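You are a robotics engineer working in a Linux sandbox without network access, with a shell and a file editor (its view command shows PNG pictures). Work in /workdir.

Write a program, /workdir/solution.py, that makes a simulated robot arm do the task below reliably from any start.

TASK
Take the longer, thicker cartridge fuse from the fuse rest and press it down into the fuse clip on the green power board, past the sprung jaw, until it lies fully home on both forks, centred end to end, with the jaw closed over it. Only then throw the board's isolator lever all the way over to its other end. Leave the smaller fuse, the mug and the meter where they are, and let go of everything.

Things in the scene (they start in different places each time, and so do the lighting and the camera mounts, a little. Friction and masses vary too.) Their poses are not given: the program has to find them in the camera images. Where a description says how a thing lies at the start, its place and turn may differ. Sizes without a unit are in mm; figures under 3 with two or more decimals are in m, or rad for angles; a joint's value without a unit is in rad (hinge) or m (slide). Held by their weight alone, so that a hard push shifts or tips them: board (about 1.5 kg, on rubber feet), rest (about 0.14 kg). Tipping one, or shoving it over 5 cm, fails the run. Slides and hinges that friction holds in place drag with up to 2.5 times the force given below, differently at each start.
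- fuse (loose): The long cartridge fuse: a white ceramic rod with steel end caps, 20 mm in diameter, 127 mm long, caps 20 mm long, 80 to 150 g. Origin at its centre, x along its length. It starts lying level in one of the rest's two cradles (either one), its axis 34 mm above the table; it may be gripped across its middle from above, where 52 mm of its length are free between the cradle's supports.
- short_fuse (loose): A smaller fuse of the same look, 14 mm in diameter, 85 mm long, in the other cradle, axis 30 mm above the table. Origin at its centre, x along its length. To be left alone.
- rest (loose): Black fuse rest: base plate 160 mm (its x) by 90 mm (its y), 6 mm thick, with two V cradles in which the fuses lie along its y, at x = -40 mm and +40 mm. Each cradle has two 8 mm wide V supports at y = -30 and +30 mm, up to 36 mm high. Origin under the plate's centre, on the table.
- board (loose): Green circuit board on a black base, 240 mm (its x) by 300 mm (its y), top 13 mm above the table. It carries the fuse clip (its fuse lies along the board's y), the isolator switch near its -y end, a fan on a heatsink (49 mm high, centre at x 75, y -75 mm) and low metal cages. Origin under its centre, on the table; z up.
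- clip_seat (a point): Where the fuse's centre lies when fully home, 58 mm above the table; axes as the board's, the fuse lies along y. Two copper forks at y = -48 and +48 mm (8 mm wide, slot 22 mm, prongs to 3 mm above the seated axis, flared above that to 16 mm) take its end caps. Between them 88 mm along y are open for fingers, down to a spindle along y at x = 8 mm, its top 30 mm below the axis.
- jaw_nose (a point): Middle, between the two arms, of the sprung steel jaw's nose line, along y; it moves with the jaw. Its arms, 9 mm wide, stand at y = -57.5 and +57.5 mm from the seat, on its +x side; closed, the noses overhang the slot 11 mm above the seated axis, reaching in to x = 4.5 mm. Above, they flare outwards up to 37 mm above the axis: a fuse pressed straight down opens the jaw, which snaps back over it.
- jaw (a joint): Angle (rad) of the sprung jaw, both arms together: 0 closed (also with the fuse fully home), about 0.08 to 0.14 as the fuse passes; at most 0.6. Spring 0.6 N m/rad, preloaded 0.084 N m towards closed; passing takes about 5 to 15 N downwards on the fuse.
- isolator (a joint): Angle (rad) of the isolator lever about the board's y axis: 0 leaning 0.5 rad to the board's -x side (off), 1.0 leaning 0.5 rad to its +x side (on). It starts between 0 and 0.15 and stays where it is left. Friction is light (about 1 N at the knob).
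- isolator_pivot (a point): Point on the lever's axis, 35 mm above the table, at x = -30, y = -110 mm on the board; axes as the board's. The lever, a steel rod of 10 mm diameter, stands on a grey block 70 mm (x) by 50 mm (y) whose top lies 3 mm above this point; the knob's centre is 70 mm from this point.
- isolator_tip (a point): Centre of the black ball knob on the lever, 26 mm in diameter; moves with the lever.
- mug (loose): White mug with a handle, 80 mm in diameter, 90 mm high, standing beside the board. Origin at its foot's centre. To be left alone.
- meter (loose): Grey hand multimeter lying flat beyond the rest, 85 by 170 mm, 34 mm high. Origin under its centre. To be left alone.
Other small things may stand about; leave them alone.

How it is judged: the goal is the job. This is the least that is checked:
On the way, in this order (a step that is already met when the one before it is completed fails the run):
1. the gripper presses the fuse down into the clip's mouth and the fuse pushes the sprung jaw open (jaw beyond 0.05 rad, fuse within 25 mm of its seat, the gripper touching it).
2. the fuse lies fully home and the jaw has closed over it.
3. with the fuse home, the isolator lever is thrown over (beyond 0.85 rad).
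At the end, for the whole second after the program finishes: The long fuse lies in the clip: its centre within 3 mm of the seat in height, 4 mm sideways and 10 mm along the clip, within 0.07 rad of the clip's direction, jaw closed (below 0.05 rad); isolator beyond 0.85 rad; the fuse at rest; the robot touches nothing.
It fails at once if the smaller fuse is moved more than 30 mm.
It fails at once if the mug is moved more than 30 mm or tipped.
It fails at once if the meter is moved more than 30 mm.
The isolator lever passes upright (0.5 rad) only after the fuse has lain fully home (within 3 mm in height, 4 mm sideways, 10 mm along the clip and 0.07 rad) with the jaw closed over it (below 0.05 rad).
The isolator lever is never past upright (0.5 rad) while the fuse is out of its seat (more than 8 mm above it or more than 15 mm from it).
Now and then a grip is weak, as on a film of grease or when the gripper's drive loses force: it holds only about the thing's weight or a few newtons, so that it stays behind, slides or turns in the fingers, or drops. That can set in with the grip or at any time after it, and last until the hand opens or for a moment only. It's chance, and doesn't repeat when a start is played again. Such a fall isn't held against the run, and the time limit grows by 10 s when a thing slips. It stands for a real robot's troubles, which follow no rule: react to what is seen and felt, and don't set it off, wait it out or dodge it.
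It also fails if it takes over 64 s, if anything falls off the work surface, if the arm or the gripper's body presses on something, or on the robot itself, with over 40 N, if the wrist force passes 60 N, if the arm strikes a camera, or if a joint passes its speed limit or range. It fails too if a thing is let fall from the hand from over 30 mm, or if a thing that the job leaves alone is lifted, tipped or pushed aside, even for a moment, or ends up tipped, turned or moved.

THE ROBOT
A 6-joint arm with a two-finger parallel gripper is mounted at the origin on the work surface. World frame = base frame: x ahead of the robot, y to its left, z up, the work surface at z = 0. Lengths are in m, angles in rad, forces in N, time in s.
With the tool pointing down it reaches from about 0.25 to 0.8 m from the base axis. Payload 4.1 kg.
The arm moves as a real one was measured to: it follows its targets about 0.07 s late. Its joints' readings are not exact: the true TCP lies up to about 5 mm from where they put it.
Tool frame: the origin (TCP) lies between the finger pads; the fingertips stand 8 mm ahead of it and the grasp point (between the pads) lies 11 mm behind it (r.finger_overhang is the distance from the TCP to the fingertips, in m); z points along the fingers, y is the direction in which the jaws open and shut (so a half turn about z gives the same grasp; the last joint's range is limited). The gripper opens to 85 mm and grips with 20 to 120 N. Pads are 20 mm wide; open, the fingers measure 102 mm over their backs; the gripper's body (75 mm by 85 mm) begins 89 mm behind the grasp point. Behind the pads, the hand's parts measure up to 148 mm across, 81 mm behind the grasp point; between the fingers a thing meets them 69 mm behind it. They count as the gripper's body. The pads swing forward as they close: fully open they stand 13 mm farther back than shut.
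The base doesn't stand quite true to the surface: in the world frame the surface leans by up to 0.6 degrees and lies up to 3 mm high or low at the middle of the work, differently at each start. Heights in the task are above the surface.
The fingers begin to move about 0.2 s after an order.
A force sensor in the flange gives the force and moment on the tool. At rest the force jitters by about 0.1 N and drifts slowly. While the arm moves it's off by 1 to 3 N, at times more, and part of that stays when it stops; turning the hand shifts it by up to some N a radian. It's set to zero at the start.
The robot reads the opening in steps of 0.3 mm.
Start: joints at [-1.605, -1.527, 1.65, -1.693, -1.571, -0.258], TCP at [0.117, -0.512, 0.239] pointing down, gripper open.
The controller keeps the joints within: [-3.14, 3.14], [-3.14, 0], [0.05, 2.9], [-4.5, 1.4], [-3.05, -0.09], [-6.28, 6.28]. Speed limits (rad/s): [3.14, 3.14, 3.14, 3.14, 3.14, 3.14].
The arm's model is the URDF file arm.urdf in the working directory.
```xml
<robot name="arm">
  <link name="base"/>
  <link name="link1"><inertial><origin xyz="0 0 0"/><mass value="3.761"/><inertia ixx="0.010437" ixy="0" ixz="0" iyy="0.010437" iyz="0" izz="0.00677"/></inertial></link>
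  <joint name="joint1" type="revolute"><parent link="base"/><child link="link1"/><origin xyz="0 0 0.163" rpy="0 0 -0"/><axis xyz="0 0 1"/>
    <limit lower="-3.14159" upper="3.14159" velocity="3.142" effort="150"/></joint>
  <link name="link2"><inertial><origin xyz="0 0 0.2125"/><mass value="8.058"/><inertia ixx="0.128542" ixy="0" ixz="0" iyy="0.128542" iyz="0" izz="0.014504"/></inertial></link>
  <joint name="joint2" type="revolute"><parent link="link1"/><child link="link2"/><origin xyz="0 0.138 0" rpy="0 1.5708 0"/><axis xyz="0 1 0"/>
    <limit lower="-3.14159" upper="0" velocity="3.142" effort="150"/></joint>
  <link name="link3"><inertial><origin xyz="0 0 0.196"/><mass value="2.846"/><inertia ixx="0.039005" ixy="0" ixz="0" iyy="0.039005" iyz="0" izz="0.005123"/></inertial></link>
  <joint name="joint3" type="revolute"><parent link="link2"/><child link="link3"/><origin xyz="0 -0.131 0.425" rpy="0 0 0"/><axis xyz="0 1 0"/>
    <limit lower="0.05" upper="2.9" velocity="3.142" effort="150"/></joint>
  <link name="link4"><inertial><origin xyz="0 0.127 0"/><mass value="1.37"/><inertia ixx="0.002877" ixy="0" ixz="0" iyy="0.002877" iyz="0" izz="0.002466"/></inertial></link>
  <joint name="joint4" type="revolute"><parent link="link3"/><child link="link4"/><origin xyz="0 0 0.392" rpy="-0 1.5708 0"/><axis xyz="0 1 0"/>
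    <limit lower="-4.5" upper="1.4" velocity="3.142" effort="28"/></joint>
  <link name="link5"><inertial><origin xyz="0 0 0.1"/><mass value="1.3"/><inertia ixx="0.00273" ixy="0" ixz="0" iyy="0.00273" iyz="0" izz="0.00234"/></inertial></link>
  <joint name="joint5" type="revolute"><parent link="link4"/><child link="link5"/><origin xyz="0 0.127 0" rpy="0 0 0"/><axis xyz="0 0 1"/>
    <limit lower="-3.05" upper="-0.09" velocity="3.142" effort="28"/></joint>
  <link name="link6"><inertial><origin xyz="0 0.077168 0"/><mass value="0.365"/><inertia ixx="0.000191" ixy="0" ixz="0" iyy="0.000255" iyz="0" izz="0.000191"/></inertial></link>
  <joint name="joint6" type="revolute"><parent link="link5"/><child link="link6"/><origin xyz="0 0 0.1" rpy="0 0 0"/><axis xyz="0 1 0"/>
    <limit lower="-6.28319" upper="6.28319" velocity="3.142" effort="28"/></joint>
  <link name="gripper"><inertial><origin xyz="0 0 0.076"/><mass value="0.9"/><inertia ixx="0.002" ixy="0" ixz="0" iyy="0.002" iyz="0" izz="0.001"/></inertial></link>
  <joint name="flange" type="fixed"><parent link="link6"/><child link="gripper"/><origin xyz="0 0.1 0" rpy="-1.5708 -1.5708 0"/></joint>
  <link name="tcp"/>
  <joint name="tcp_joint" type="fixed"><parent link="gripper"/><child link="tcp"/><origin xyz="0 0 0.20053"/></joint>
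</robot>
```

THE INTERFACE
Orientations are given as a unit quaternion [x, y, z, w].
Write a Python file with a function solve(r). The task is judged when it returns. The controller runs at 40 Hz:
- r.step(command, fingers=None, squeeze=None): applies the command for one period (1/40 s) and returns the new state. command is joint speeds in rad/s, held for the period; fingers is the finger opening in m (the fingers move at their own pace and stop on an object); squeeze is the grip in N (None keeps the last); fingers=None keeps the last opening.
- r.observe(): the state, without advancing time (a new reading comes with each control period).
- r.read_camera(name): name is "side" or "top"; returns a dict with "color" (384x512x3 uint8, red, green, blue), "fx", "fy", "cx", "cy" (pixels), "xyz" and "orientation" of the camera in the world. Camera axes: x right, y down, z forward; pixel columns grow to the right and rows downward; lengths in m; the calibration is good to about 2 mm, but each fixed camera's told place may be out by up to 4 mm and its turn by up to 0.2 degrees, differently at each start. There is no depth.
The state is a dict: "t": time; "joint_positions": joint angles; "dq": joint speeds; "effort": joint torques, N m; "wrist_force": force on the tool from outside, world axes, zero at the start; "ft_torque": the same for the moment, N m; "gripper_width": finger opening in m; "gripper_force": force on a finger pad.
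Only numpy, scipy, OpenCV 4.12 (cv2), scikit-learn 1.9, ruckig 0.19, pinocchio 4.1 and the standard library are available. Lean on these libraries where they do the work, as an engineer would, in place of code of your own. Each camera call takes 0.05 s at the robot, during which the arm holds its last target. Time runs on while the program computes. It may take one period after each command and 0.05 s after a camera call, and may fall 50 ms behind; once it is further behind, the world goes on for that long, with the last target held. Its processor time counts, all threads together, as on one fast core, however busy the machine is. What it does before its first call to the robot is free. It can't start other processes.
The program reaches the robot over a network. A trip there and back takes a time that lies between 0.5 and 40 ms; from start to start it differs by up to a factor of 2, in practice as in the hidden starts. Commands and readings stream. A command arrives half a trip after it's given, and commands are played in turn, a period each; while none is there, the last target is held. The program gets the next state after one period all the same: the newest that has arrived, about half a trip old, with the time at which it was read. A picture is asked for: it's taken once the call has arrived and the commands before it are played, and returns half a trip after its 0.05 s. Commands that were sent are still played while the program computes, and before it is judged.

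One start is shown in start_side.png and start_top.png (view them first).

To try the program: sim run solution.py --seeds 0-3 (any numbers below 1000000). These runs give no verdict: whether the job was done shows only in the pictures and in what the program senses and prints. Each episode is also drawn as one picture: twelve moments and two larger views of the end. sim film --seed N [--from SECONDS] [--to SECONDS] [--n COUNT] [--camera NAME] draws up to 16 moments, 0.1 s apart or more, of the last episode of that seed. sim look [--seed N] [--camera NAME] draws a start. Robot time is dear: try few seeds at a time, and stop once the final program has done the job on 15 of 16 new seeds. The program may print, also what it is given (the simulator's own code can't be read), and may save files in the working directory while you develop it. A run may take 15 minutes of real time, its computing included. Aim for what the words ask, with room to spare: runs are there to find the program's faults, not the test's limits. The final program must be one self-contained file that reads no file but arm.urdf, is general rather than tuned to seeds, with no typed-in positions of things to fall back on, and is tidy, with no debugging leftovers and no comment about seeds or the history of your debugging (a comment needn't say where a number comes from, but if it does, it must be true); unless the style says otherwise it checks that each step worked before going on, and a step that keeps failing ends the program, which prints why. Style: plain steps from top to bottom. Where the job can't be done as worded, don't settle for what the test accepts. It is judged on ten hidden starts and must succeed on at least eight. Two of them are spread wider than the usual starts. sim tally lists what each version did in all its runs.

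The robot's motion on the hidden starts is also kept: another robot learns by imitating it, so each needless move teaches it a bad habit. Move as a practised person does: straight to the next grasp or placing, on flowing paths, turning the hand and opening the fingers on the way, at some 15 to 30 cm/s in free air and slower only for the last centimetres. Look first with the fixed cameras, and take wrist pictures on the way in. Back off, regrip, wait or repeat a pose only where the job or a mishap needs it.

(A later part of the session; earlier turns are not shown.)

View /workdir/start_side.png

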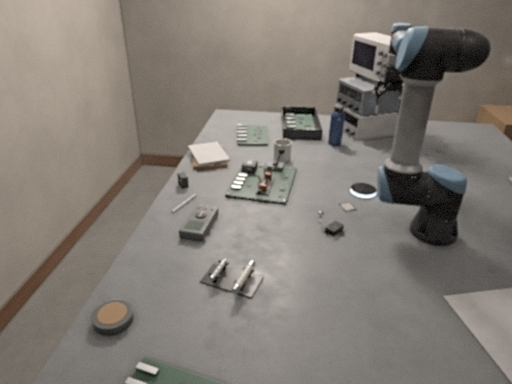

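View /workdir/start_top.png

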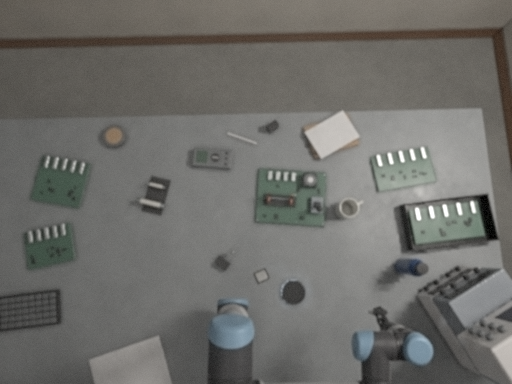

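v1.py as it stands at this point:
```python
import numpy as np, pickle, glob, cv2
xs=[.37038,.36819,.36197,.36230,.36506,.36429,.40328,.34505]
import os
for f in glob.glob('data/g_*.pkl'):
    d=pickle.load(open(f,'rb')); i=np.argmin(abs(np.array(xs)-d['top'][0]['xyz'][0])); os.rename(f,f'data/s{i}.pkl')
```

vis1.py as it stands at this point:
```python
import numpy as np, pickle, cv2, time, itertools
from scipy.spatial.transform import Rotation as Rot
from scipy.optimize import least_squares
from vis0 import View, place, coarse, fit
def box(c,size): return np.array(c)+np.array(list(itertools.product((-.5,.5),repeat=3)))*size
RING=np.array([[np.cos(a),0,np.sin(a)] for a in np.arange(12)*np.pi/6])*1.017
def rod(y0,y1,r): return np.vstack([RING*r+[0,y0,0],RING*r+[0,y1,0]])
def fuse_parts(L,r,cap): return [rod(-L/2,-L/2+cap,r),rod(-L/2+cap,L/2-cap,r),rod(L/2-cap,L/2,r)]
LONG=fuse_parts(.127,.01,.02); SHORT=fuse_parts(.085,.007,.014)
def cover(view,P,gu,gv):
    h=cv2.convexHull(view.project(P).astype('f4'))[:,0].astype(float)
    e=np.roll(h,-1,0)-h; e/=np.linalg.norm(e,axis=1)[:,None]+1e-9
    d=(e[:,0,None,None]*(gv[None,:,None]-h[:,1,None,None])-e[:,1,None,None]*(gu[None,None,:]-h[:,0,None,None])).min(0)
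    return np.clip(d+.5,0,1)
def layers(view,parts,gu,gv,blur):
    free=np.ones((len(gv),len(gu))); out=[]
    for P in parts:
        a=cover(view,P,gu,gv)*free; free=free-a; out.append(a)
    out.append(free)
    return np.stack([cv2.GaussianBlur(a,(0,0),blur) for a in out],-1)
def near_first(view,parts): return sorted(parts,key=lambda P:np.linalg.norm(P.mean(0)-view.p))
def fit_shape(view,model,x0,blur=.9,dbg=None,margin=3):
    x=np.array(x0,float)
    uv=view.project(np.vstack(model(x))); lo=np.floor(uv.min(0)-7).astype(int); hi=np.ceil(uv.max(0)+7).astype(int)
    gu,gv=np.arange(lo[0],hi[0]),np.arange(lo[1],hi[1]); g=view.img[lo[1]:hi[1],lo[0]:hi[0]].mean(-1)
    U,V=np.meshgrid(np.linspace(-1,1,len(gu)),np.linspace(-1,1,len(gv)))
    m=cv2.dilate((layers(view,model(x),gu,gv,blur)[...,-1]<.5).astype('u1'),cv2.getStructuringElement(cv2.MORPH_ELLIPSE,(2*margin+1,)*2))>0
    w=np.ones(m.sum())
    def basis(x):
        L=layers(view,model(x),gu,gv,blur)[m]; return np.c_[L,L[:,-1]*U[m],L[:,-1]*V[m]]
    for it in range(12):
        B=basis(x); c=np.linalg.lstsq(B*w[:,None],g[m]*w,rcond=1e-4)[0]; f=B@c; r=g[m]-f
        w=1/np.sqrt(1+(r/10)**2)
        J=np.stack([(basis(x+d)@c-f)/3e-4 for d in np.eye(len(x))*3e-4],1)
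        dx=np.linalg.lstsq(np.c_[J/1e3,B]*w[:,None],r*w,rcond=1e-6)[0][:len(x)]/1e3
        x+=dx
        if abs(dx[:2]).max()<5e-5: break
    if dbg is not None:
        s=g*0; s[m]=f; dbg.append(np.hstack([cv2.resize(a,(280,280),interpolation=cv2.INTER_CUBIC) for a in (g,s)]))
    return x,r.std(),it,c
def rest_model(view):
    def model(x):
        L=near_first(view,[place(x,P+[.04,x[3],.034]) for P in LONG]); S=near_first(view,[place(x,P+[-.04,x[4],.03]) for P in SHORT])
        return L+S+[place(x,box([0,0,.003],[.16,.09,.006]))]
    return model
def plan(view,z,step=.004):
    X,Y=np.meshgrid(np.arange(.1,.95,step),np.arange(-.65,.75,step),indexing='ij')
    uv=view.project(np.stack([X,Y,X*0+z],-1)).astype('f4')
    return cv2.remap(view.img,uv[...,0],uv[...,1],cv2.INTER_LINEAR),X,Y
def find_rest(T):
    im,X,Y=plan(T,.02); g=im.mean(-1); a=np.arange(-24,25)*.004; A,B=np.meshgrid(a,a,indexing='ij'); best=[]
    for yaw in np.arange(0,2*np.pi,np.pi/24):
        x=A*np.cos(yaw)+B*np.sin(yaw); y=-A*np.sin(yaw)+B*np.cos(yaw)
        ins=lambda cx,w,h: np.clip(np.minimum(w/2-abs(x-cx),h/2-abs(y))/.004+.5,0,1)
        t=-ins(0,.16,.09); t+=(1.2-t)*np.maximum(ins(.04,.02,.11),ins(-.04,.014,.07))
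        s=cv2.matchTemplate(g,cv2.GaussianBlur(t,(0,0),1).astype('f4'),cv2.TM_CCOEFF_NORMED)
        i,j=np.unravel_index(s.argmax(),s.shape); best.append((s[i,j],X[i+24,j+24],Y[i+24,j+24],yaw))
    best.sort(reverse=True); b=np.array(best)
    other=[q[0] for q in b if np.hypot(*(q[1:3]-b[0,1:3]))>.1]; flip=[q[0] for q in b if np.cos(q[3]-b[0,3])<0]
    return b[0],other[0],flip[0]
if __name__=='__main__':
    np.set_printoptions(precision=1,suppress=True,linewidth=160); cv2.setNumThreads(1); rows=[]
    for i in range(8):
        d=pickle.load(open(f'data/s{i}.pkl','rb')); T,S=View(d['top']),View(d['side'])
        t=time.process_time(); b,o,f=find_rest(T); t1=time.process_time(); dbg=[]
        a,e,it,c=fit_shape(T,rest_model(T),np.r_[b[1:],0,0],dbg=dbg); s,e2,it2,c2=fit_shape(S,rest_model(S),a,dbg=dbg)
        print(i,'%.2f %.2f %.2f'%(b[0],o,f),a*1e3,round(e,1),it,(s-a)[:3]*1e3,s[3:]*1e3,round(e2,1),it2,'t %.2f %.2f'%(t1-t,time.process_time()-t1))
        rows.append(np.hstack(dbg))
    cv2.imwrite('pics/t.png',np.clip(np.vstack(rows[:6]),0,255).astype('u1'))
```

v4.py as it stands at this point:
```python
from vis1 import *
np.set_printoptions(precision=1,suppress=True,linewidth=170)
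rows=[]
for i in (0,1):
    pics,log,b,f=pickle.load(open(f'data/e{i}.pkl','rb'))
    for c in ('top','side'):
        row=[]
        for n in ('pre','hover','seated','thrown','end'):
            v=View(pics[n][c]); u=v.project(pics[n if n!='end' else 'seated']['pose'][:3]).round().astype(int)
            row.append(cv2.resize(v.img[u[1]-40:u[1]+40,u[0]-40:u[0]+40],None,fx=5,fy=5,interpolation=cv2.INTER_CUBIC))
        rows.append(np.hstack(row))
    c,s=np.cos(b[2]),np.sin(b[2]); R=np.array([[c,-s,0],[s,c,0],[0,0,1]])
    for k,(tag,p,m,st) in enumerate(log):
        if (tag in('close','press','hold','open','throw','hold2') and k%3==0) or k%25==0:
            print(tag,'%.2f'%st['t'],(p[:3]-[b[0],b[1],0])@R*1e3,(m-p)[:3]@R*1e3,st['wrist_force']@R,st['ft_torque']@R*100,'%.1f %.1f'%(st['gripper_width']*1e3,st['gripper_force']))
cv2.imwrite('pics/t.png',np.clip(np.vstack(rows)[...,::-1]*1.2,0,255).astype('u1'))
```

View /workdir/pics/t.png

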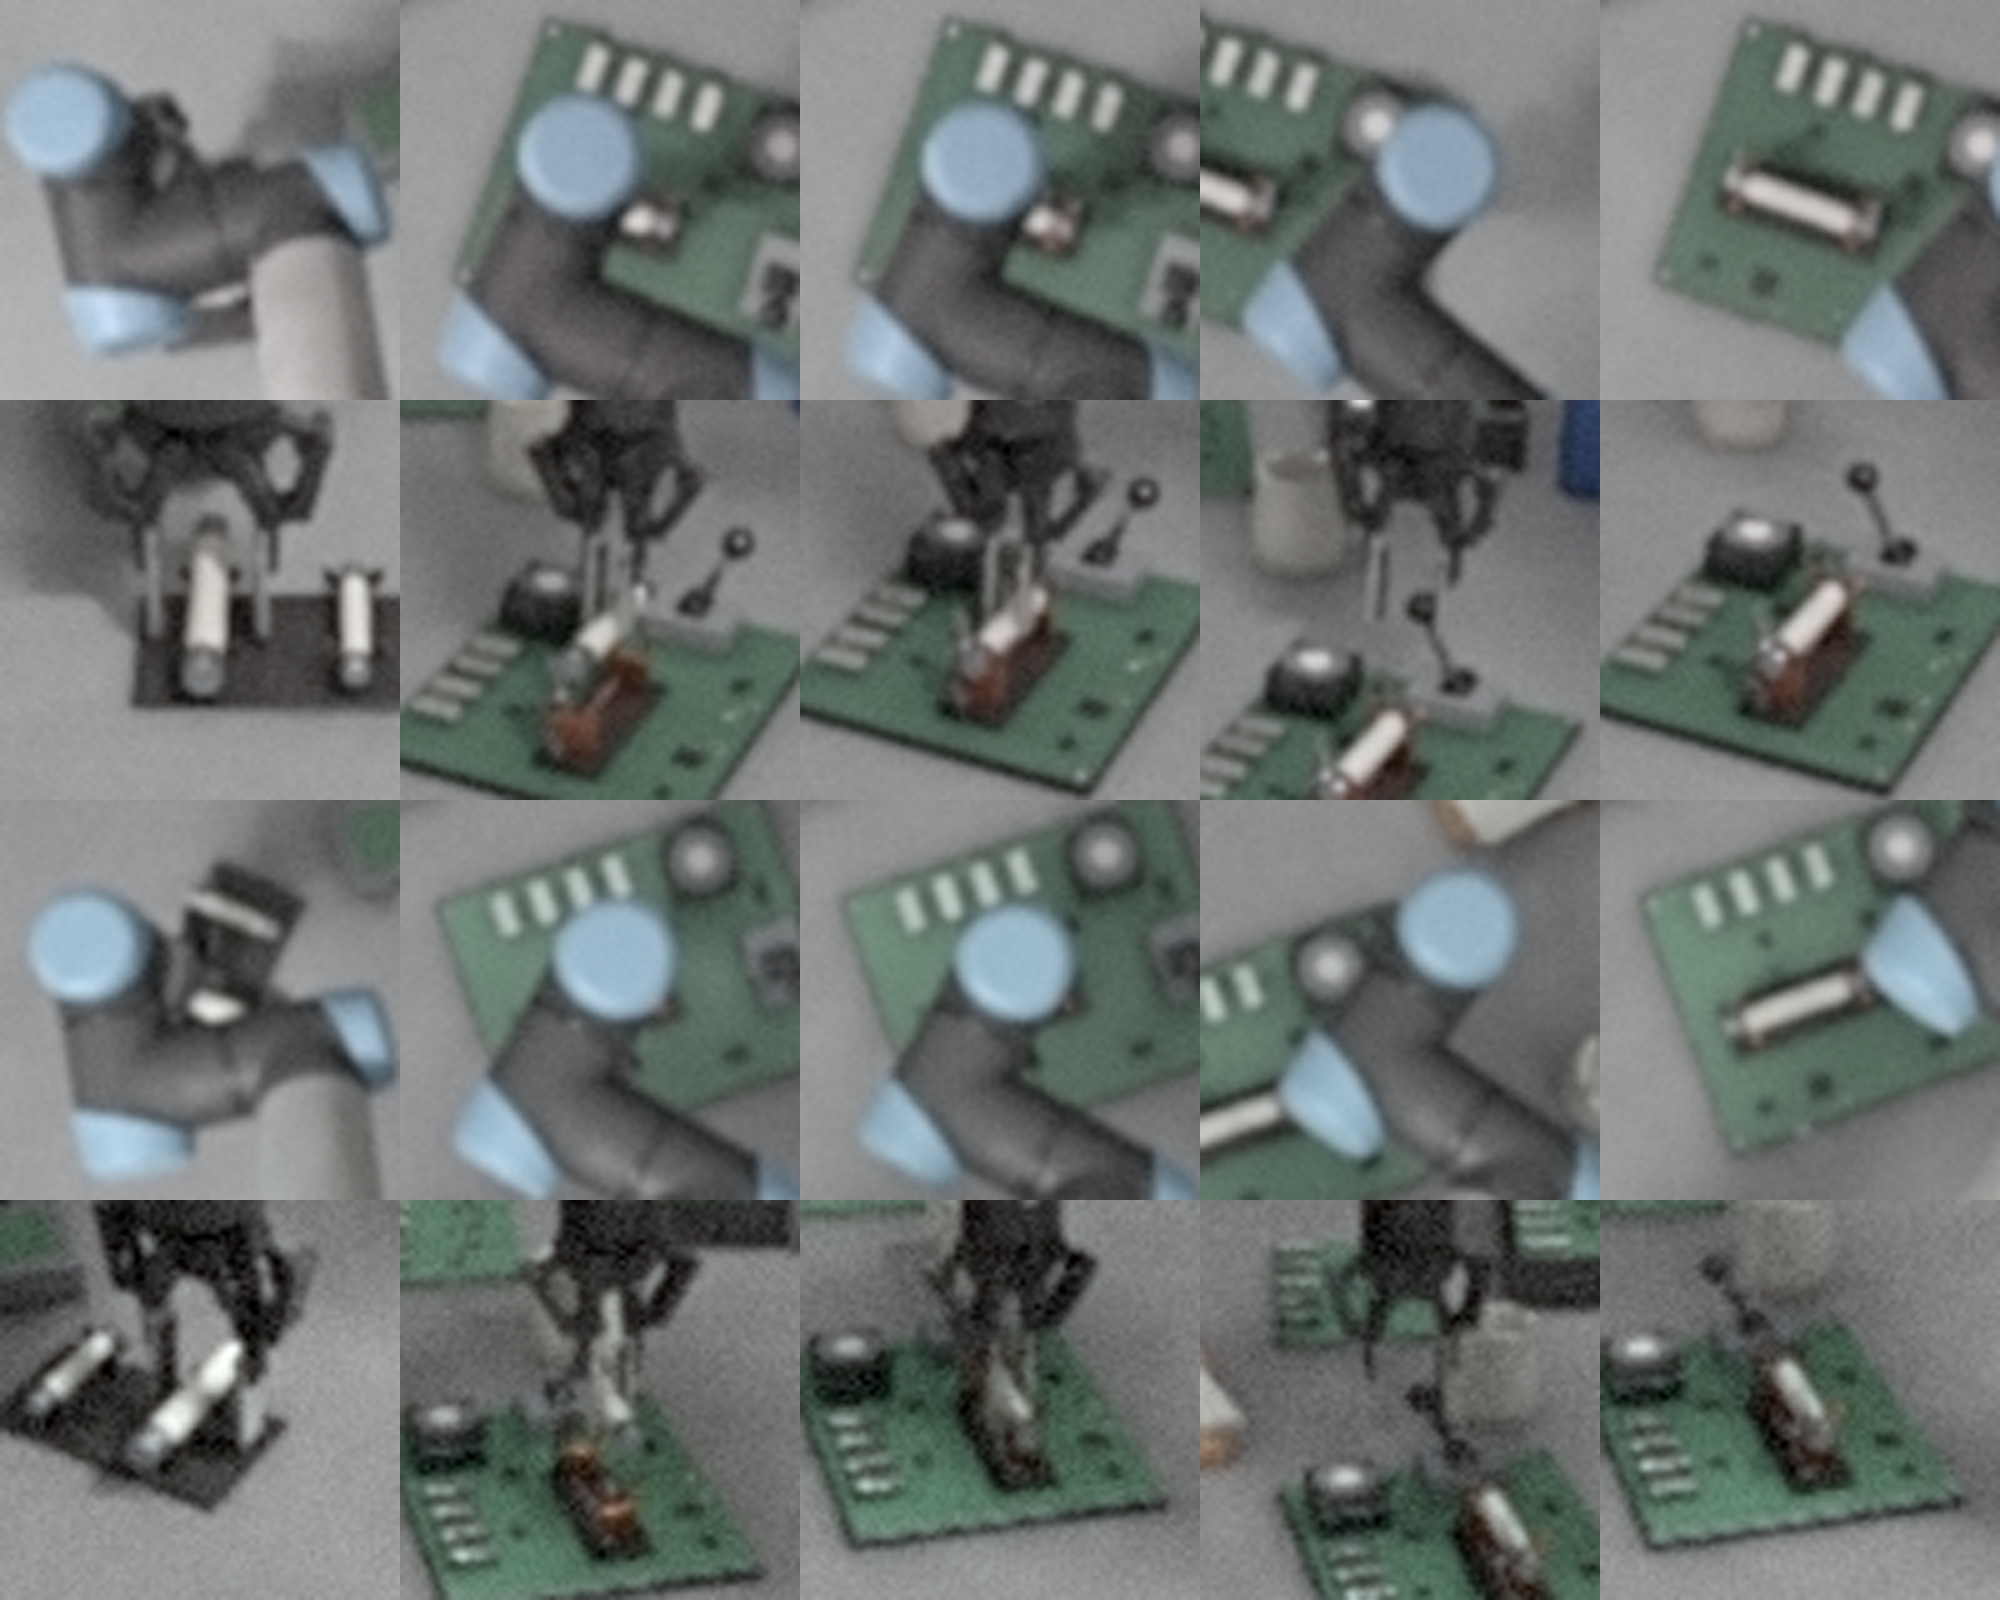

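```bash
cd /workdir; cat > part_head.py <<'E'
"""Put the long fuse into the clip on the power board, then throw the isolator lever."""
import cv2
import numpy as np
import pinocchio as pin
from scipy.interpolate import BSpline
from scipy.ndimage import map_coordinates
from scipy.optimize import minimize
from scipy.spatial.transform import Rotation

# Shapes of the things, in m, each in its own frame.
BOARD_HALF, BOARD_TOP = np.array([0.120, 0.150]), 0.013
SEAT = np.array([-0.020, 0.050, 0.058])     # x and y measured in pictures of the board
PIVOT = np.array([-0.030, -0.110, 0.035])
FAN = np.array([0.075, -0.075, 0.049])
LEVER, LEVER_LEAN, KNOB_RADIUS = 0.070, 0.5, 0.013
REST_HALF, REST_TOP = np.array([0.080, 0.045]), 0.006
LONG_CRADLE = np.array([0.040, 0.0, 0.034])  # the rest's +x is taken towards the long fuse
SHORT_CRADLE = np.array([-0.040, 0.0, 0.030])
FUSE_RADIUS, SHORT_RADIUS = 0.010, 0.007
CERAMIC_HALF = 0.0435                        # half the white length between the caps

UP = np.array([0.0, 0.0, 1.0])


class Failure(Exception):
    """A step could not be done; the message says why."""


def place(frame, points):
    """World positions of points given in a frame (x, y, yaw) that lies on the table."""
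    c, s = np.cos(frame[2]), np.sin(frame[2])
    return np.asarray(points) @ np.array([[c, s, 0], [-s, c, 0], [0, 0, 1]]) + [frame[0], frame[1], 0]


def across(yaw):
    """The x axis of a frame with this yaw: across a fuse, and the way the fingers open."""
    return np.array([np.cos(yaw), np.sin(yaw), 0.0])


def along(yaw, pitch=0.0):
    """The y axis of a frame with this yaw, raised by pitch: along a fuse."""
    return np.array([-np.sin(yaw) * np.cos(pitch), np.cos(yaw) * np.cos(pitch), np.sin(pitch)])


def unit(vector):
    return vector / np.linalg.norm(vector)


E
cat > part_vis.py <<'E'
# ---------------------------------------------------------------- seeing
# The pose of a fuse or of the hand is (x, y, z, yaw, pitch).

class View:
    """The mean of a few pictures from one camera, balanced on the grey table."""

    def __init__(self, shots):
        shot = shots[0]
        self.focal = np.array([shot["fx"], shot["fy"]])
        self.centre = np.array([shot["cx"], shot["cy"]])
        self.position = np.array(shot["xyz"], float)
        self.rotation = Rotation.from_quat(shot["orientation"]).as_matrix()
        colour = np.mean([s["color"] for s in shots], axis=0, dtype=np.float32)
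        colour /= np.median(colour[130:330:3, 130:380:3], axis=(0, 1))
        red, green, blue = cv2.split(cv2.GaussianBlur(colour, (0, 0), 0.6))
        self.grey = (red + green + blue) / 3
        self.green = green - (red + blue) / 2

    def project(self, points):
        local = (points - self.position) @ self.rotation
        return local[..., :2] / local[..., 2:] * self.focal + self.centre

    def lift(self, pixels, height):
        """Where the rays through these pixels reach a height."""
        rays = np.insert((pixels - self.centre) / self.focal, 2, 1.0, axis=-1) @ self.rotation.T
        return self.position + rays * (height - self.position[2]) / rays[..., 2:]

    def sample(self, image, points):
        pixels = self.project(points)
        return map_coordinates(image, [pixels[..., 1], pixels[..., 0]], order=1, mode="nearest")

    def edge(self, image, points, inwards):
        """The step in the image at each point, going the way of `inwards`."""
        pixels = self.project(points)
        normal = self.project(points + 0.001 * inwards) - pixels
        normal /= np.linalg.norm(normal, axis=-1, keepdims=True)
        pairs = np.stack([pixels + 0.8 * normal, pixels - 0.8 * normal])
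        inner, outer = map_coordinates(image, [pairs[..., 1], pairs[..., 0]], order=1, mode="nearest")
        return inner - outer


def look(r, name, count=2):
    return View([r.read_camera(name) for _ in range(count)])


def climb(score, start, steps):
    """The parameters near `start` with the best score; `steps` gives their scales."""
    simplex = np.vstack([np.zeros(len(steps)), np.eye(len(steps))])
    found = minimize(lambda x: -score(start + x * steps), simplex[0], method="Nelder-Mead",
                     options={"initial_simplex": simplex, "xatol": 0.04, "fatol": 1.0})
    return start + found.x * steps


def outline_score(view, image, frame, half, height):
    """How well a level rectangle's outline follows a step up into it."""
    t = np.linspace(-0.9, 0.9, 30)[:, None]
    normals = np.array([[1, 0, 0], [-1, 0, 0], [0, 1, 0], [0, -1, 0]], float)[:, None]
    points = (normals + t * np.cross(UP, normals)) * np.append(half, 0) + height * UP
    return view.edge(image, place(frame, points), place([0, 0, frame[2]], -normals)).mean()


def rod_axes(view, centre, axis):
    """Unit vectors square to a rod: towards the camera, and across the picture."""
    side = unit(np.cross(axis, view.position - centre))
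    return np.cross(side, axis), side


def flank_score(view, centre, axis, radius, half):
    """How well the two flanks of a white rod stand out."""
    _, side = rod_axes(view, centre, axis)
    sides = np.array([side, -side])[:, None]
    points = centre + np.linspace(-half, half, 20)[:, None] * axis + radius * sides
    return view.edge(view.grey, points, -sides).mean()


def end_score(view, centre, axis, shifts=0.0):
    """How well the ceramic ends at both caps, for the long fuse shifted along its axis.

    The darkest of three lines along the fuse counts, so that glints on the caps do not.
    """
    front, side = rod_axes(view, centre, axis)
    lines = FUSE_RADIUS * np.array([np.cos(a) * front + np.sin(a) * side for a in (-0.6, 0, 0.6)])
    stations = np.add.outer(np.outer([-1, 1], CERAMIC_HALF + np.array([-7, -3, 3, 7]) * 1e-3), shifts)
    white = view.sample(view.grey, centre + stations[..., None, None] * axis + lines).min(axis=-1)
    return (white[:, :2] - white[:, 2:]).mean(axis=(0, 1))


def find_board(top, side):
    """The board's frame, as each camera sees it."""
    mask = (top.green > 0.075 * (top.grey + 0.1)).astype(np.uint8)
    mask = cv2.morphologyEx(mask, cv2.MORPH_CLOSE, np.ones((3, 3)))
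    misfit, frame = np.inf, None
    for contour in cv2.findContours(mask, cv2.RETR_EXTERNAL, cv2.CHAIN_APPROX_NONE)[0]:
        rim = top.lift(contour[:, 0].astype(float), BOARD_TOP)[:, :2]
        centre, size, angle = cv2.minAreaRect(rim.astype(np.float32))
        error = np.abs(np.sort(size) - 2 * BOARD_HALF).sum()
        if error < misfit:
            misfit, frame = error, np.array([*centre, np.radians(angle + 90 * (size[0] > size[1]))])
    if misfit > 0.05:
        raise Failure("no green board of the right size is in view")
    # Of the outline's two ways round, the right one has no green where the clip and the fan stand.
    frame = min((frame, frame + [0, 0, np.pi]),
                key=lambda f: top.sample(top.green, place(f, [SEAT, FAN])).sum())
    frames = []
    for view in (top, side):
        frame = climb(lambda f: outline_score(view, view.green, f, BOARD_HALF, BOARD_TOP),
                      frame, np.array([0.003, 0.005, 0.015]))
        frames.append(frame)
    return frames


class Map:
    """The table within the arm's reach, on a grid, for matching patterns in the top view."""
    CELL = 0.004

    def __init__(self, top, height):
        x, y = np.meshgrid(np.arange(0.1, 0.92, self.CELL), np.arange(-0.6, 0.7, self.CELL))
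        self.points = np.dstack([x, y, np.full_like(x, height)])
        self.pixels = top.project(self.points).astype(np.float32)

    def of(self, image):
        return cv2.remap(image, self.pixels, None, cv2.INTER_LINEAR)

    def bar(self, cells, yaw, offset, width, length):
        """A square pattern, 2 * cells + 1 wide, of a bar along `yaw` that lies `offset` off its middle."""
        y, x = np.mgrid[-cells:cells + 1, -cells:cells + 1] * self.CELL
        u, v = x * np.cos(yaw) + y * np.sin(yaw), y * np.cos(yaw) - x * np.sin(yaw)
        inside = np.minimum(width / 2 - np.abs(u - offset), length / 2 - np.abs(v))
        return np.clip(inside / self.CELL + 0.5, 0, 1).astype(np.float32)


def find_rest(top, side):
    """The rest's frame, as each camera sees it, and how far the long fuse lies off its middle."""
    table, cells = Map(top, 0.02), 24
    grey = table.of(top.grey)
    best, frame = 0.0, None
    for yaw in np.arange(48) * np.pi / 24:
        plate = table.bar(cells, yaw, 0.0, *2 * REST_HALF)
        fuses = (table.bar(cells, yaw, LONG_CRADLE[0], 2 * FUSE_RADIUS, 0.11)
                 + table.bar(cells, yaw, SHORT_CRADLE[0], 2 * SHORT_RADIUS, 0.07))
        pattern = cv2.GaussianBlur(1.2 * fuses - plate * (1 - fuses), (0, 0), 1)
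        _, match, _, (col, row) = cv2.minMaxLoc(cv2.matchTemplate(grey, pattern, cv2.TM_CCOEFF_NORMED))
        if match > best:
            best, frame = match, np.append(table.points[row + cells, col + cells, :2], yaw)
    if best < 0.6:
        raise Failure("the rest with its two fuses is not in view")

    frames, shifts, ends = [], np.arange(-0.018, 0.018, 0.0005), 0.0
    for view in (top, side):
        dark = -view.grey

        def score(f):
            return (2 * outline_score(view, dark, f, REST_HALF, REST_TOP)
                    + flank_score(view, place(f, LONG_CRADLE), along(f[2]), FUSE_RADIUS, 0.035)
                    + flank_score(view, place(f, SHORT_CRADLE), along(f[2]), SHORT_RADIUS, 0.020))

        frame = climb(score, frame, np.array([0.003, 0.005, 0.03]))
        frames.append(frame)
        ends = ends + end_score(view, place(frame, LONG_CRADLE), along(frame[2]), shifts)
    return frames, shifts[np.argmax(ends)]


E
cat part_head.py part_vis.py > sv.py; cat > t1.py <<'E'
from sv import *
import pickle,time,vis0,vis1
np.set_printoptions(precision=1,suppress=True,linewidth=190); cv2.setNumThreads(1)
for i in range(8):
    d=pickle.load(open(f'data/s{i}.pkl','rb')); t=time.process_time(); T,S=View(d['top'][:2]),View(d['side'][:2])
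    b=find_board(T,S); t1=time.process_time(); f,sh=find_rest(T,S); t2=time.process_time()
    T0,S0=vis0.View(d['top']),vis0.View(d['side']); p=vis0.fit(T0,b[0])[0][:3]; p2=vis0.fit(S0,b[1])[0][:3]
    a=vis1.fit_shape(T0,vis1.rest_model(T0),np.r_[f[0],sh,0])[0]; s=vis1.fit_shape(S0,vis1.rest_model(S0),np.r_[f[1],sh,0])[0]
    shifts=np.arange(-.018,.018,.0005); e=[end_score(v,place(q,LONG_CRADLE),along(q[2]),shifts) for v,q in zip((T,S),f)]
    print(i,'B',(b[0]-p)*1e3,(b[1]-p2)*1e3,'R',(f[0]-a[:3])*1e3,(f[1]-s[:3])*1e3,'sh',np.array([sh,*[shifts[x.argmax()] for x in e],a[3],s[3]])*1e3,np.array([x.max() for x in e])*100,'t %.2f %.2f'%(t1-t,t2-t1))
E
export OMP_NUM_THREADS=1 OPENBLAS_NUM_THREADS=1; python t1.py
```

```text
0 B [ 0.1 -0.3  0.4] [ 0.6 -0.5  1.3] R [-0.1 -0.8 -9.7] [-0.4  4.8 -6.7] sh [-8.  -5.5 -8.  -9.3 -4.5] [13.7 41.4] t 0.10 0.39
1 B [ 0.  -0.3  0.1] [-0.7 -0.4 -2.4] R [-0.5 -1.8  8. ] [0.3 2.9 9. ] sh [ 9.   4.5 11.   8.8  8. ] [25.  54.4] t 0.14 0.30
2 B [-0.2 -0.1  2.4] [ 0.2 -0.7  3.1] R [-0.6 -0.   2.6] [-0.2  4.8  2.2] sh [-2.   3.  -3.  -0.4  1.6] [13.2 41.2] t 0.07 0.30
3 B [ 0.  -0.1  4.8] [-0.3 -0.5  5.6] R [-0.5 -0.3 -4.5] [ 1.3  5.6 14.4] sh [ 0.   2.  -1.5 -0.   1.3] [24.9 25. ] t 0.08 0.39
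4 B [ 0.3 -0.3  0.3] [ 0.8 -0.9  4.5] R [ 0.1 -0.5  9.4] [ 0.6  3.6 -3.3] sh [ 2.  -2.   5.  -1.1  1.8] [27.2 32.6] t 0.07 0.30
5 B [ 0.1 -0.1  0.1] [-0.1 -0.6  3.6] R [1.6 0.9 1.9] [1.6 3.9 2.1] sh [2.5 5.5 2.  8.7 5.3] [15.9 52.9] t 0.07 0.28
6 B [ 0.3 -0.4  0.9] [-0.   0.3  2.6] R [ 0.1 -0.8 -4.5] [ 0.5  3.3 -2.3] sh [3.  5.5 1.  3.  4.9] [22.2 32.9] t 0.11 0.30
7 B [ 0.  -0.2  4.7] [ 0.1 -0.4  2.8] R [-0.6 -1.9  5.3] [-0.7  4.6 -6.8] sh [ 2.  -2.   6.   2.5  0.3] [19.4 30.4] t 0.07 0.31
```

```bash
cd /workdir; python - <<'E'
h=open('part_head.py').read()
h=h.replace('''UP = np.array([0.0, 0.0, 1.0])

''','''# The hand and its motion.
DT = 1 / 40
HOLD_BACK = 0.008       # a fuse is held this far behind the TCP
SENSOR_ARM = 0.29       # from there to the point about which the wrist's moment is read
OPENING, SQUEEZE = 0.050, 50.0
EMPTY_WIDTH = 0.012     # fingers closer than this hold no fuse
TRAVEL_SPEED, TRAVEL_HEIGHT = 0.28, 0.17
HOME_FORCE = 21.0       # well above what passing the jaw takes
OFF_CENTRE = 0.006      # a fuse farther than this from the clip's middle is set right
ATTEMPTS = 4

UP = np.array([0.0, 0.0, 1.0])

''').replace('''    """A step could not be done; the message says why."""
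''','''    """The job cannot go on; the message says why."""


class Mishap(Exception):
    """The fuse is not where it should be, and has to be looked for."""
''').replace("import pinocchio as pin\n","import pinocchio as pin\nimport ruckig\n")
h=h.replace('''def unit(vector):
    return vector / np.linalg.norm(vector)
''','''def unit(vector):
    return vector / np.linalg.norm(vector)


def pose_on(frame, point):
    """The pose (x, y, z, yaw, pitch) of a fuse or of the hand at a point of a frame, square to it."""
    return np.array([*place(frame, point), frame[2], 0.0])


def at_height(pose, height):
    return np.array([*pose[:2], height, *pose[3:]])


def shifted(pose, offset):
    return pose + [*offset, 0.0, 0.0]
''')
open('part_head.py','w').write(h)
v=open('part_vis.py').read()
v=v.replace("# The pose of a fuse or of the hand is (x, y, z, yaw, pitch).\n","").replace("REST_HALF, REST_TOP)","REST_HALF, REST_TOP / 2)")
v+='''def merge(frames):
    """One frame from the two cameras'. The side camera looks along y, so it says little about y."""
    return frames[0] + (frames[1] - frames[0]) * [0.5, 0.15, 0.4]


def fuse_score(view, pose):
    """How much the picture looks like the long fuse at this pose."""
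    axis = along(*pose[3:])
    return 2 * flank_score(view, pose[:3], axis, FUSE_RADIUS, 0.035) + end_score(view, pose[:3], axis)


def find_fuse(top, side, first_top, cradle):
    """The pose of the long fuse wherever it has come to lie, or None."""
    table, cells = Map(top, 0.02), 12
    grey = table.of(top.grey)
    # The fuse is a bright bar that was not there at first, unless it is back near its cradle.
    near_cradle = np.linalg.norm(table.points[..., :2] - cradle[:2], axis=-1) < 0.055
    change = grey - table.of(first_top.grey) * ~near_cradle
    yaws, bars = np.arange(24) * np.pi / 24, []
    for yaw in yaws:
        core, left, right = (table.bar(cells, yaw, u, 0.010, 0.080) for u in (0.0, -0.019, 0.019))
        bars.append(np.min([cv2.filter2D(image, -1, (core - flank) / core.sum())
                            for image in (grey, change) for flank in (left, right)], axis=0))
    strength, direction = np.max(bars, axis=0), np.argmax(bars, axis=0)

    def score(pose):
        scores = np.array([fuse_score(top, pose), fuse_score(side, pose)])
        return scores.mean() / 2 + scores.min() / 2 - 0.1 * abs(pose[4])

    poses = []
    for _ in range(3):
        row, col = np.unravel_index(np.argmax(strength), strength.shape)
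        cv2.circle(strength, (int(col), int(row)), 9, -1.0, -1)
        guesses = [np.array([*top.lift(table.pixels[row, col], z), yaws[direction[row, col]], pitch])
                   for z in np.arange(0.008, 0.09, 0.005) for pitch in (-0.5, -0.25, 0.0, 0.25, 0.5)]
        guess = max(guesses, key=lambda pose: fuse_score(side, pose))
        poses.append(climb(score, guess, np.array([0.003, 0.004, 0.004, 0.06, 0.1])))
    pose = max(poses, key=score)
    return pose if score(pose) > 0.15 else None


def offset_in_clip(side, board):
    """How far along the clip the fuse seems from its seat. One that lies too high seems far off."""
    board = climb(lambda f: outline_score(side, side.green, f, BOARD_HALF, BOARD_TOP),
                  board, np.array([0.002, 0.003, 0.01]))
    shifts = np.arange(-0.045, 0.045, 0.0005)
    ends = end_score(side, place(board, SEAT), along(board[2]), shifts)
    return shifts[np.argmax(ends)] if ends.max() > 0.08 else np.inf


class Scene:
    """Where the board and the long fuse are, from the two fixed cameras."""

    def __init__(self, r):
        self.r = r
        self.first_top, side = look(r, "top"), look(r, "side")
        boards = find_board(self.first_top, side)
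        rests, shift = find_rest(self.first_top, side)
        self.board = merge(boards)
        self.cradle = pose_on(merge(rests), LONG_CRADLE + [0, shift, 0])
        # Later pictures are shifted so that the two cameras agree.
        self.errors = {name: np.append((self.board - seen)[:2], 0.0)
                       for name, seen in zip(("top", "side"), boards)}
        self.first_top.position += self.errors["top"]

    def view(self, name):
        view = look(self.r, name)
        view.position += self.errors[name]
        return view

    def find_fuse(self):
        return find_fuse(self.view("top"), self.view("side"), self.first_top, self.cradle)


'''
open('part_vis.py','w').write(v)
E
cat > part_act.py <<'E'
# ---------------------------------------------------------------- moving

class Arm:
    """Moves the point at which the hand holds a fuse, and keeps the latest readings."""

    def __init__(self, r):
        self.model = pin.buildModelFromUrdf("arm.urdf")
        self.data, self.tcp = self.model.createData(), self.model.getFrameId("tcp")
        self.r, self.state = r, r.observe()
        self.joints = np.array(self.state["joint_positions"])
        self.pose, self.speed, self.fingers = self.felt_pose(), 0.0, OPENING
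        self.usual_force = np.array(self.state["wrist_force"])

    def tool(self, joints):
        pin.framesForwardKinematics(self.model, self.data, np.asarray(joints))
        return self.data.oMf[self.tcp]

    def felt_pose(self):
        """The pose by the joints' readings, with the hand taken to point down."""
        tool = self.tool(self.state["joint_positions"])
        yaw = np.arctan2(tool.rotation[1, 1], tool.rotation[0, 1])
        return np.array([*(tool.translation - HOLD_BACK * tool.rotation[:, 2]), yaw, 0.0])

    def nearest(self, pose):
        """The same grasp, half a turn round if the hand then has less far to turn."""
        turns = round((self.pose[3] - pose[3]) / np.pi)
        return np.array([*pose[:3], pose[3] + turns * np.pi, pose[4] * (-1) ** turns])

    def jolt(self):
        """The wrist force less its recent mean, which takes out the sensor's drift."""
        return self.state["wrist_force"] - self.usual_force

    def holds_fuse(self):
        return self.state["gripper_width"] > EMPTY_WIDTH

    def holds_firmly(self):
        return self.holds_fuse() and self.state["gripper_force"] > SQUEEZE / 2

    def step(self, pose):
        """One control period towards a pose close by."""
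        y_axis = across(pose[3])
        z_axis = np.cross(along(*pose[3:]), y_axis)
        rotation = np.column_stack([np.cross(y_axis, z_axis), y_axis, z_axis])
        joints = self.joints.copy()
        for _ in range(2):
            jacobian = pin.computeFrameJacobian(self.model, self.data, joints, self.tcp,
                                                pin.LOCAL_WORLD_ALIGNED)
            tool = self.tool(joints)
            error = np.append(pose[:3] + HOLD_BACK * z_axis - tool.translation,
                              pin.log3(rotation @ tool.rotation.T))
            joints += np.linalg.solve(jacobian, error)
        if np.any(joints < self.model.lowerPositionLimit) or np.any(joints > self.model.upperPositionLimit):
            raise Failure("the hand's goal is out of reach")
        speeds = (joints - self.joints) / DT
        speeds /= max(1.0, np.abs(speeds).max() / 2.0)
        self.joints += speeds * DT
        self.speed = np.linalg.norm(pose[:3] - self.pose[:3]) / DT
        self.pose = pose
        self.usual_force += 0.08 * self.jolt()
        self.state = self.r.step(speeds, fingers=self.fingers, squeeze=SQUEEZE)

    def wait(self, seconds, until=lambda: False):
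        for _ in range(round(seconds / DT)):
            self.step(self.pose)
            if until():
                return True
        return False

    def move(self, corners, speed=TRAVEL_SPEED, end_speed=0.0, until=lambda: False):
        """Follow a smooth curve that rounds the corners and ends at the last one.

        Brakes as soon as `until` is true or the hand bumps into something, and then returns False.
        """
        corners = np.array([self.pose, *corners])
        degree = min(3, len(corners) - 1)
        knots = np.pad(np.linspace(0, 1, len(corners) - degree + 1), degree, mode="edge")
        curve = BSpline(knots, corners, degree)(np.linspace(0, 1, 400))
        steps = np.linalg.norm(np.diff(curve, axis=0) * [1, 1, 1, 0.15, 0.3], axis=1)
        distance = np.append(0.0, np.cumsum(steps))

        timer, plan, now = ruckig.Ruckig(1, DT), ruckig.InputParameter(1), ruckig.OutputParameter(1)
        plan.current_velocity, plan.max_velocity = [self.speed], [speed]
        plan.target_position, plan.target_velocity = [distance[-1]], [end_speed]
        plan.max_acceleration, plan.min_acceleration, plan.max_jerk = [0.7], [-0.45], [6.0]
        result, unhindered = ruckig.Result.Working, True
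        while result == ruckig.Result.Working:
            result = timer.update(plan, now)
            now.pass_to_input(plan)
            self.step(np.array([np.interp(now.new_position[0], distance, c) for c in curve.T]))
            if unhindered and (until() or np.linalg.norm(self.jolt()) > 15.0):
                unhindered = False
                plan.control_interface, plan.target_velocity = ruckig.ControlInterface.Velocity, [0.0]
                plan.min_acceleration, plan.max_jerk = [-3.0], [100.0]
        self.speed = end_speed if unhindered else 0.0
        return unhindered

    def way_to(self, goal):
        """Corners of a way up, over everything on the table, and straight down to the goal."""
        start, corners = self.pose, []
        if start[2] < TRAVEL_HEIGHT:
            corners = [at_height(start, (start[2] + TRAVEL_HEIGHT) / 2), at_height(start, TRAVEL_HEIGHT)]
        if np.linalg.norm(goal[:2] - start[:2]) > 0.55:
            middle = at_height((start + goal) / 2, TRAVEL_HEIGHT + 0.04)
            middle[:2] *= max(1.0, 0.5 / np.linalg.norm(middle[:2]))   # keep clear of the base
            corners.append(middle)
        if goal[2] < TRAVEL_HEIGHT:
            corners += [at_height(goal, TRAVEL_HEIGHT), at_height(goal, (goal[2] + TRAVEL_HEIGHT) / 2)]
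        return corners + [goal]

    def feel_down(self, height, force=4.0):
        """Sink slowly to a height. Returns whether the hand met something on the way."""
        return not self.move([at_height(self.pose, height)], 0.025, until=lambda: self.jolt()[2] > force)

    def close(self):
        self.fingers = 0.0
        self.wait(0.8, until=self.holds_firmly)
        self.wait(0.075)

    def open(self):
        self.fingers = OPENING
        if not self.wait(1.0, until=lambda: self.state["gripper_width"] > 0.036):
            raise Failure("the fingers do not open")


# ---------------------------------------------------------------- the steps of the job

def reach_cradle(arm, fuse):
    """Bring the open fingers down round the fuse on the rest."""
    if not arm.move(arm.way_to(arm.nearest(fuse))):
        raise Mishap("the hand bumped into something on its way to the fuse")


def reach_by_feel(arm, fuse, extra_depth):
    """Bring the open fingers down round a fuse that may lie on something."""
    above = arm.nearest(shifted(fuse, 0.025 * UP))
    if not arm.move(arm.way_to(above), end_speed=0.025):
        raise Mishap("the hand bumped into something on its way to the fuse")
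    if arm.feel_down(fuse[2] - extra_depth):
        arm.move([at_height(arm.pose, arm.felt_pose()[2] + 0.004)])   # the pads swing forward as they close


def carry_to_clip(arm, seat):
    """Grip the fuse between the fingers and bring it over the clip's mouth, still sinking."""
    pick = arm.pose
    for _ in range(3):
        arm.close()
        if not arm.holds_fuse():
            raise Mishap("the fingers closed on nothing")
        lifted = 0.0

        def slipping():
            nonlocal lifted
            lifted = np.linalg.norm(arm.felt_pose()[:3] - pick[:3])
            return not (arm.holds_firmly() if lifted < 0.035 else arm.holds_fuse())

        if arm.holds_firmly():
            mouth = arm.nearest(shifted(seat, 0.055 * UP))
            if arm.move(arm.way_to(mouth), end_speed=0.045, until=slipping):
                return
        if lifted > 0.04:
            if arm.holds_fuse():
                lay_down(arm, seat)
            raise Mishap("the fuse fell, or struck something, on the way")
        print("The grip gave way at the lift; gripping again.")
        if not arm.holds_fuse():
            arm.open()
        if arm.pose[2] > pick[2] + 0.02:
            arm.move([shifted(pick, 0.04 * UP), shifted(pick, 0.015 * UP)], end_speed=0.025)
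        if arm.pose[2] > pick[2] + 0.001:
            arm.feel_down(pick[2])
        arm.open()
        arm.move([pick])
    raise Mishap("the grip keeps giving way")


def lay_down(arm, seat):
    """Lay a fuse that sits badly in the hand on the free part of the board, beside the clip."""
    spot = at_height(shifted(seat, -0.065 * across(seat[3])), 0.10)
    arm.move(arm.way_to(arm.nearest(spot)), end_speed=0.025)
    arm.feel_down(BOARD_TOP + FUSE_RADIUS, force=12.0)
    arm.open()


def press(arm, seat):
    """Press down, giving way sideways to the forks. Returns whether a hard stop was met."""
    force_zero, moment_zero = arm.usual_force.copy(), np.array(arm.state["ft_torque"])
    speed, touched = max(arm.speed, 0.02), False
    for _ in range(round(7.0 / DT)):
        if arm.pose[2] < seat[2] - 0.010 or not arm.holds_fuse():
            break
        load = arm.state["wrist_force"][2] - force_zero[2]
        if load > HOME_FORCE:
            return True
        # The moment gives the sideways force far more cleanly than the force reading does.
        sideways = -(arm.state["ft_torque"] - moment_zero) @ along(seat[3]) / SENSOR_ARM
        touched = touched or load > 4.0 or abs(sideways) > 1.2
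        if touched or arm.pose[2] < seat[2] + 0.028:
            speed = max(0.02, speed - 0.3 * DT)
        give = 0.003 * (sideways - np.clip(sideways, -4.0, 1.0))   # the jaw's own push is resisted
        velocity = (np.clip(give, -0.02, 0.02) * across(seat[3])
                    - speed * np.clip(1.25 - load / HOME_FORCE, 0.25, 1.0) * UP)
        arm.step(shifted(arm.pose, velocity * DT))
    return False


def press_home(arm, seat):
    """Press the held fuse past the jaw onto the forks and let go. Returns where the hand found them."""
    for _ in range(3):
        stopped = press(arm, seat)
        felt, arm.speed = arm.felt_pose(), 0.0
        if not arm.holds_fuse():
            raise Mishap("the fuse left the fingers at the clip")
        if stopped and felt[2] > seat[2] + 0.024:
            lay_down(arm, seat)
            raise Mishap("the fuse jammed above the clip")
        arm.open()
        if stopped:
            return felt
        print("The fuse slid up in the fingers; gripping it again in the clip's mouth.")
        arm.move([at_height(arm.pose, seat[2] + 0.011)])
        arm.close()
    raise Mishap("the fuse does not go home")


def lies_in_clip(fuse, seat):
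    offset = fuse[:3] - seat[:3]
    return (abs(offset @ across(seat[3])) < 0.010 and abs(offset @ along(seat[3])) < 0.025
            and abs(offset[2] - 0.008) < 0.02 and abs(np.sin(fuse[3] - seat[3])) < 0.15)


def centre_in_clip(arm, fuse, seat):
    """Grip a fuse that lies in the clip or in its mouth, and slide it to the middle."""
    offset = (fuse - seat)[:3] @ along(seat[3]) * along(seat[3])
    reach_by_feel(arm, at_height(shifted(seat, offset), max(fuse[2], seat[2])), 0.0)
    arm.close()
    arm.move([shifted(arm.pose, -offset)], 0.03)


def search(arm, scene):
    """Swing the arm out of the cameras' way and find the fuse once it lies still."""
    arm.fingers = OPENING
    bearing = np.arctan2(arm.pose[1], arm.pose[0])
    for swing in (-0.5, -0.9, 0.6):
        lookout = [*0.5 * across(max(bearing + swing, -1.2))[:2], TRAVEL_HEIGHT + 0.04, arm.pose[3], 0.0]
        arm.move(arm.way_to(np.array(lookout)))
        fuse = scene.find_fuse()
        for _ in range(5):
            if fuse is None:
                break
            before, fuse = fuse, scene.find_fuse()
            if fuse is not None and np.linalg.norm(fuse[:2] - before[:2]) < 0.004:
                if np.linalg.norm(fuse[:2]) > 0.82:
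                    raise Failure("the fuse has rolled out of reach")
                return fuse
    raise Failure("the fuse is nowhere to be seen lying still")


def at_knob(arm, board, lean, lead=0.0):
    """The hand round the knob at this lean, `lead` ahead of it. It rises as the ball rolls on the pad."""
    knob = PIVOT + LEVER * np.array([np.sin(lean), 0.0, np.cos(lean)])
    return arm.nearest(pose_on(board, knob + [lead, 0.0, 0.002 + 0.009 * lean]))


def throw_lever(arm, board):
    """Push the knob over with the inside of a finger until its end stop is felt."""
    lead, drag = OPENING / 2 - KNOB_RADIUS, []

    def note_drag():
        drag.append(arm.state["gripper_force"])

    def at_stop():
        return arm.state["gripper_force"] > np.median(drag[-12:]) + 0.7

    arc = [at_knob(arm, board, lean, lead) for lean in np.linspace(-LEVER_LEAN, LEVER_LEAN - 0.13, 8)]
    if not arm.move(arc, 0.07, end_speed=0.015, until=note_drag):
        raise Failure("the lever is blocked")
    beyond = at_knob(arm, board, LEVER_LEAN, lead + 0.010)
    stopped = not arm.move([at_knob(arm, board, LEVER_LEAN, lead), beyond], 0.015, until=at_stop)
    overrun = (arm.felt_pose() - beyond)[:3] @ across(board[2]) + 0.010

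    clear = shifted(arm.pose, -0.006 * across(board[2]))
    arm.move([clear, shifted(clear, 0.02 * UP), at_height(clear, TRAVEL_HEIGHT)])
    if not stopped or overrun < -0.007:
        raise Failure("the lever's end stop was not felt where it should be")
    print(f"Lever thrown; its stop was felt {overrun * 1000:+.1f} mm from where it was expected.")


def do_job(r):
    arm, scene = Arm(r), Scene(r)
    fuse, seat = scene.cradle, pose_on(scene.board, SEAT)

    for attempt in range(ATTEMPTS):
        try:
            if attempt == 0:
                reach_cradle(arm, fuse)
                carry_to_clip(arm, seat)
            else:
                fuse = search(arm, scene)
                if lies_in_clip(fuse, seat):
                    centre_in_clip(arm, fuse, seat)
                else:
                    reach_by_feel(arm, fuse, extra_depth=0.005)
                    carry_to_clip(arm, seat)
            felt = press_home(arm, seat)

            # The forks have shown where the board is, sideways, more exactly than the cameras did.
            sideways = (felt - seat)[:3] @ across(seat[3])
            board = scene.board + sideways * across(seat[3])
            if not arm.move(arm.way_to(at_knob(arm, board, 0.075 - LEVER_LEAN))):
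                raise Failure("the hand bumped into something on its way to the lever")

            offset = offset_in_clip(scene.view("side"), scene.board)
            if abs(offset) > OFF_CENTRE:
                raise Mishap(f"the fuse seems {offset * 1000:+.0f} mm off its seat")
            break
        except Mishap as mishap:
            print(f"Mishap at {arm.state['t']:.1f} s: {mishap}.")
    else:
        raise Failure(f"the fuse is not home after {ATTEMPTS} attempts")
    print(f"Fuse home: felt {sideways * 1000:+.1f} mm sideways and {(felt - seat)[2] * 1000:+.1f} mm up "
          f"from where the seat was expected, seen {offset * 1000:+.1f} mm off centre.")

    throw_lever(arm, board)


def solve(r):
    try:
        do_job(r)
    except Failure as failure:
        print(f"Stopped: {failure}.")
E
cat part_head.py part_vis.py part_act.py > solution.py; cat > t2.py <<'E'
from solution import *
import pickle,time
np.set_printoptions(precision=1,suppress=True,linewidth=190); cv2.setNumThreads(1)
class R:
    def __init__(s,d): s.d=d
    def read_camera(s,n): return s.d[n][0]
for i in range(2):
    pics,log,b,f=pickle.load(open(f'data/e{i}.pkl','rb')); r=R(pics['start']); sc=Scene(r); seat=pose_on(sc.board,SEAT)
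    print(sc.cradle*1e3,seat*1e3)
    for n in ('start','hover','lever','thrown','end'):
        r.d=pics[n]; t=time.process_time(); p=sc.find_fuse(); t=time.process_time()-t
        o=offset_in_clip(sc.view('side'),sc.board)
        print(n,o*1e3,None if p is None else (p*1e3,(p-seat)[:3]@across(seat[3])*1e3,(p-seat)[:3]@along(seat[3])*1e3,fuse_score(sc.view('top'),p),fuse_score(sc.view('side'),p)),t)
    for n in ('start','end'):
        v=View(pics[n]['top']); c=sc.cradle; fr=merge(find_rest(View(pics['start']['top']),View(pics['start']['side']))[0]); print(climb(lambda f:outline_score(v,-v.grey,f,REST_HALF,.003),fr,np.array([.003,.003,.02]))*1e3, climb(lambda f:outline_score(v,v.green,f,BOARD_HALF,.013),sc.board,np.array([.003,.003,.02]))*1e3)
for i in range(8):
    d=pickle.load(open(f'data/s{i}.pkl','rb')); r=R(d); sc=Scene(r); p=sc.find_fuse(); e=p-sc.cradle; e[3]=(e[3]+1.57)%np.pi-1.57; print(i,e*1e3,fuse_score(sc.view('top'),p),fuse_score(sc.view('side'),p),offset_in_clip(sc.view('side'),sc.board))
E
python t2.py
```

```text
[623.4 327.4  34.  120.1   0. ] [ 490.6  -65.    58.  5944.5    0. ]
start inf (array([618.6, 343.5,  51.3, 133.4,  -4.3]), np.float64(-15.007716705318122), np.float64(427.8193205233079), np.float32(1.0023217), np.float32(1.3617475)) 4.07600281
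hover inf (array([ 492.3,  -75.5,   82.8, 2412.9,  370.3]), np.float64(5.069712947723031), np.float64(-9.393456265854278), np.float32(0.5098375), np.float32(0.6834501)) 3.678074561
lever -0.9999999999999593 (array([ 489.4,  -62. ,   62. , 2771.4,    1. ]), np.float64(-2.1406688800766074), np.float64(2.3813211072474747), np.float32(1.2527462), np.float32(1.3887346)) 3.5014793070000003
thrown -1.4999999999999596 (array([ 489.7,  -62. ,   61.7, 2768. ,    4.7]), np.float64(-1.7944766880222558), np.float64(2.4715109777862816), np.float32(1.3007953), np.float32(1.3809872)) 3.5251155549999993
end -2.999999999999961 (array([ 489.7,  -62.2,   61.8, 2766.4,    3.6]), np.float64(-1.809342465866905), np.float64(2.3121290388544313), np.float32(1.2764957), np.float32(1.3574235)) 3.3608702640000025
[586.  329.  115.4] [ 495.5 -119.1 5942.5]
[586.2 329.7 116.9] [ 496.3 -120.3 5950.6]
[ 577.4  252.5   34.  2705.1    0. ] [ 524.8 -161.    58.   309.4    0. ]
start -45.0 (array([ 577.4,  254.8,   37.3, 2711.4,    2. ]), np.float64(176.68203752083673), np.float64(380.11024921982806), np.float32(1.3477572), np.float32(1.7327471)) 3.7752410260000033
hover inf None 3.406269852000001
lever 1.0000000000000426 (array([ 522.8, -156. ,   61.3,  328.4,   -0.9]), np.float64(-0.35498923366667984), np.float64(5.398997473712974), np.float32(1.2497798), np.float32(1.1275307)) 3.4802988689999985
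thrown 3.0000000000000444 (array([ 527.4, -153.5,   62.2,  277.5,   64.4]), np.float64(4.731807517154746), np.float64(6.425549813912291), np.float32(1.0357695), np.float32(0.9535342)) 3.4065846759999943
end -1.4999999999999596 (array([ 528.5, -157.1,   61.7,  306. ,   23.6]), np.float64(4.687066478247036), np.float64(2.629949177120688), np.float32(1.099471), np.float32(0.9636259)) 2.191275017999999
[ 615.8  243.4 2697.1] [ 558.8 -201.9  315.1]
[ 609.9  246.9 2680.7] [ 564.3 -200.5  340.5]
0 [-4.8 16.1 17.3 13.3 -4.3] 1.0023217 1.3617475 inf
1 [-0.1  2.3  3.3  6.3  2. ] 1.3477572 1.7327471 -0.045
2 [ -0.1   0.5   6.  -38.8  -1. ] 1.2936666 1.5040565 inf
3 [ 0.5  0.2  4.2 -1.2 55.2] 1.1484283 0.93022054 -0.045
4 [ -0.7   1.8   4.6 -11.6  -2. ] 1.1939373 1.1665438 inf
5 [ -0.3  -0.9   5.2 -25.1  37.9] 1.2581773 1.62939 inf
6 [ -0.9   1.2   5.1 -43.1   1.1] 1.19032 1.3906057 inf
7 [ 0.   1.   4.1 -5.6  2. ] 1.1493082 1.1629621 inf
```

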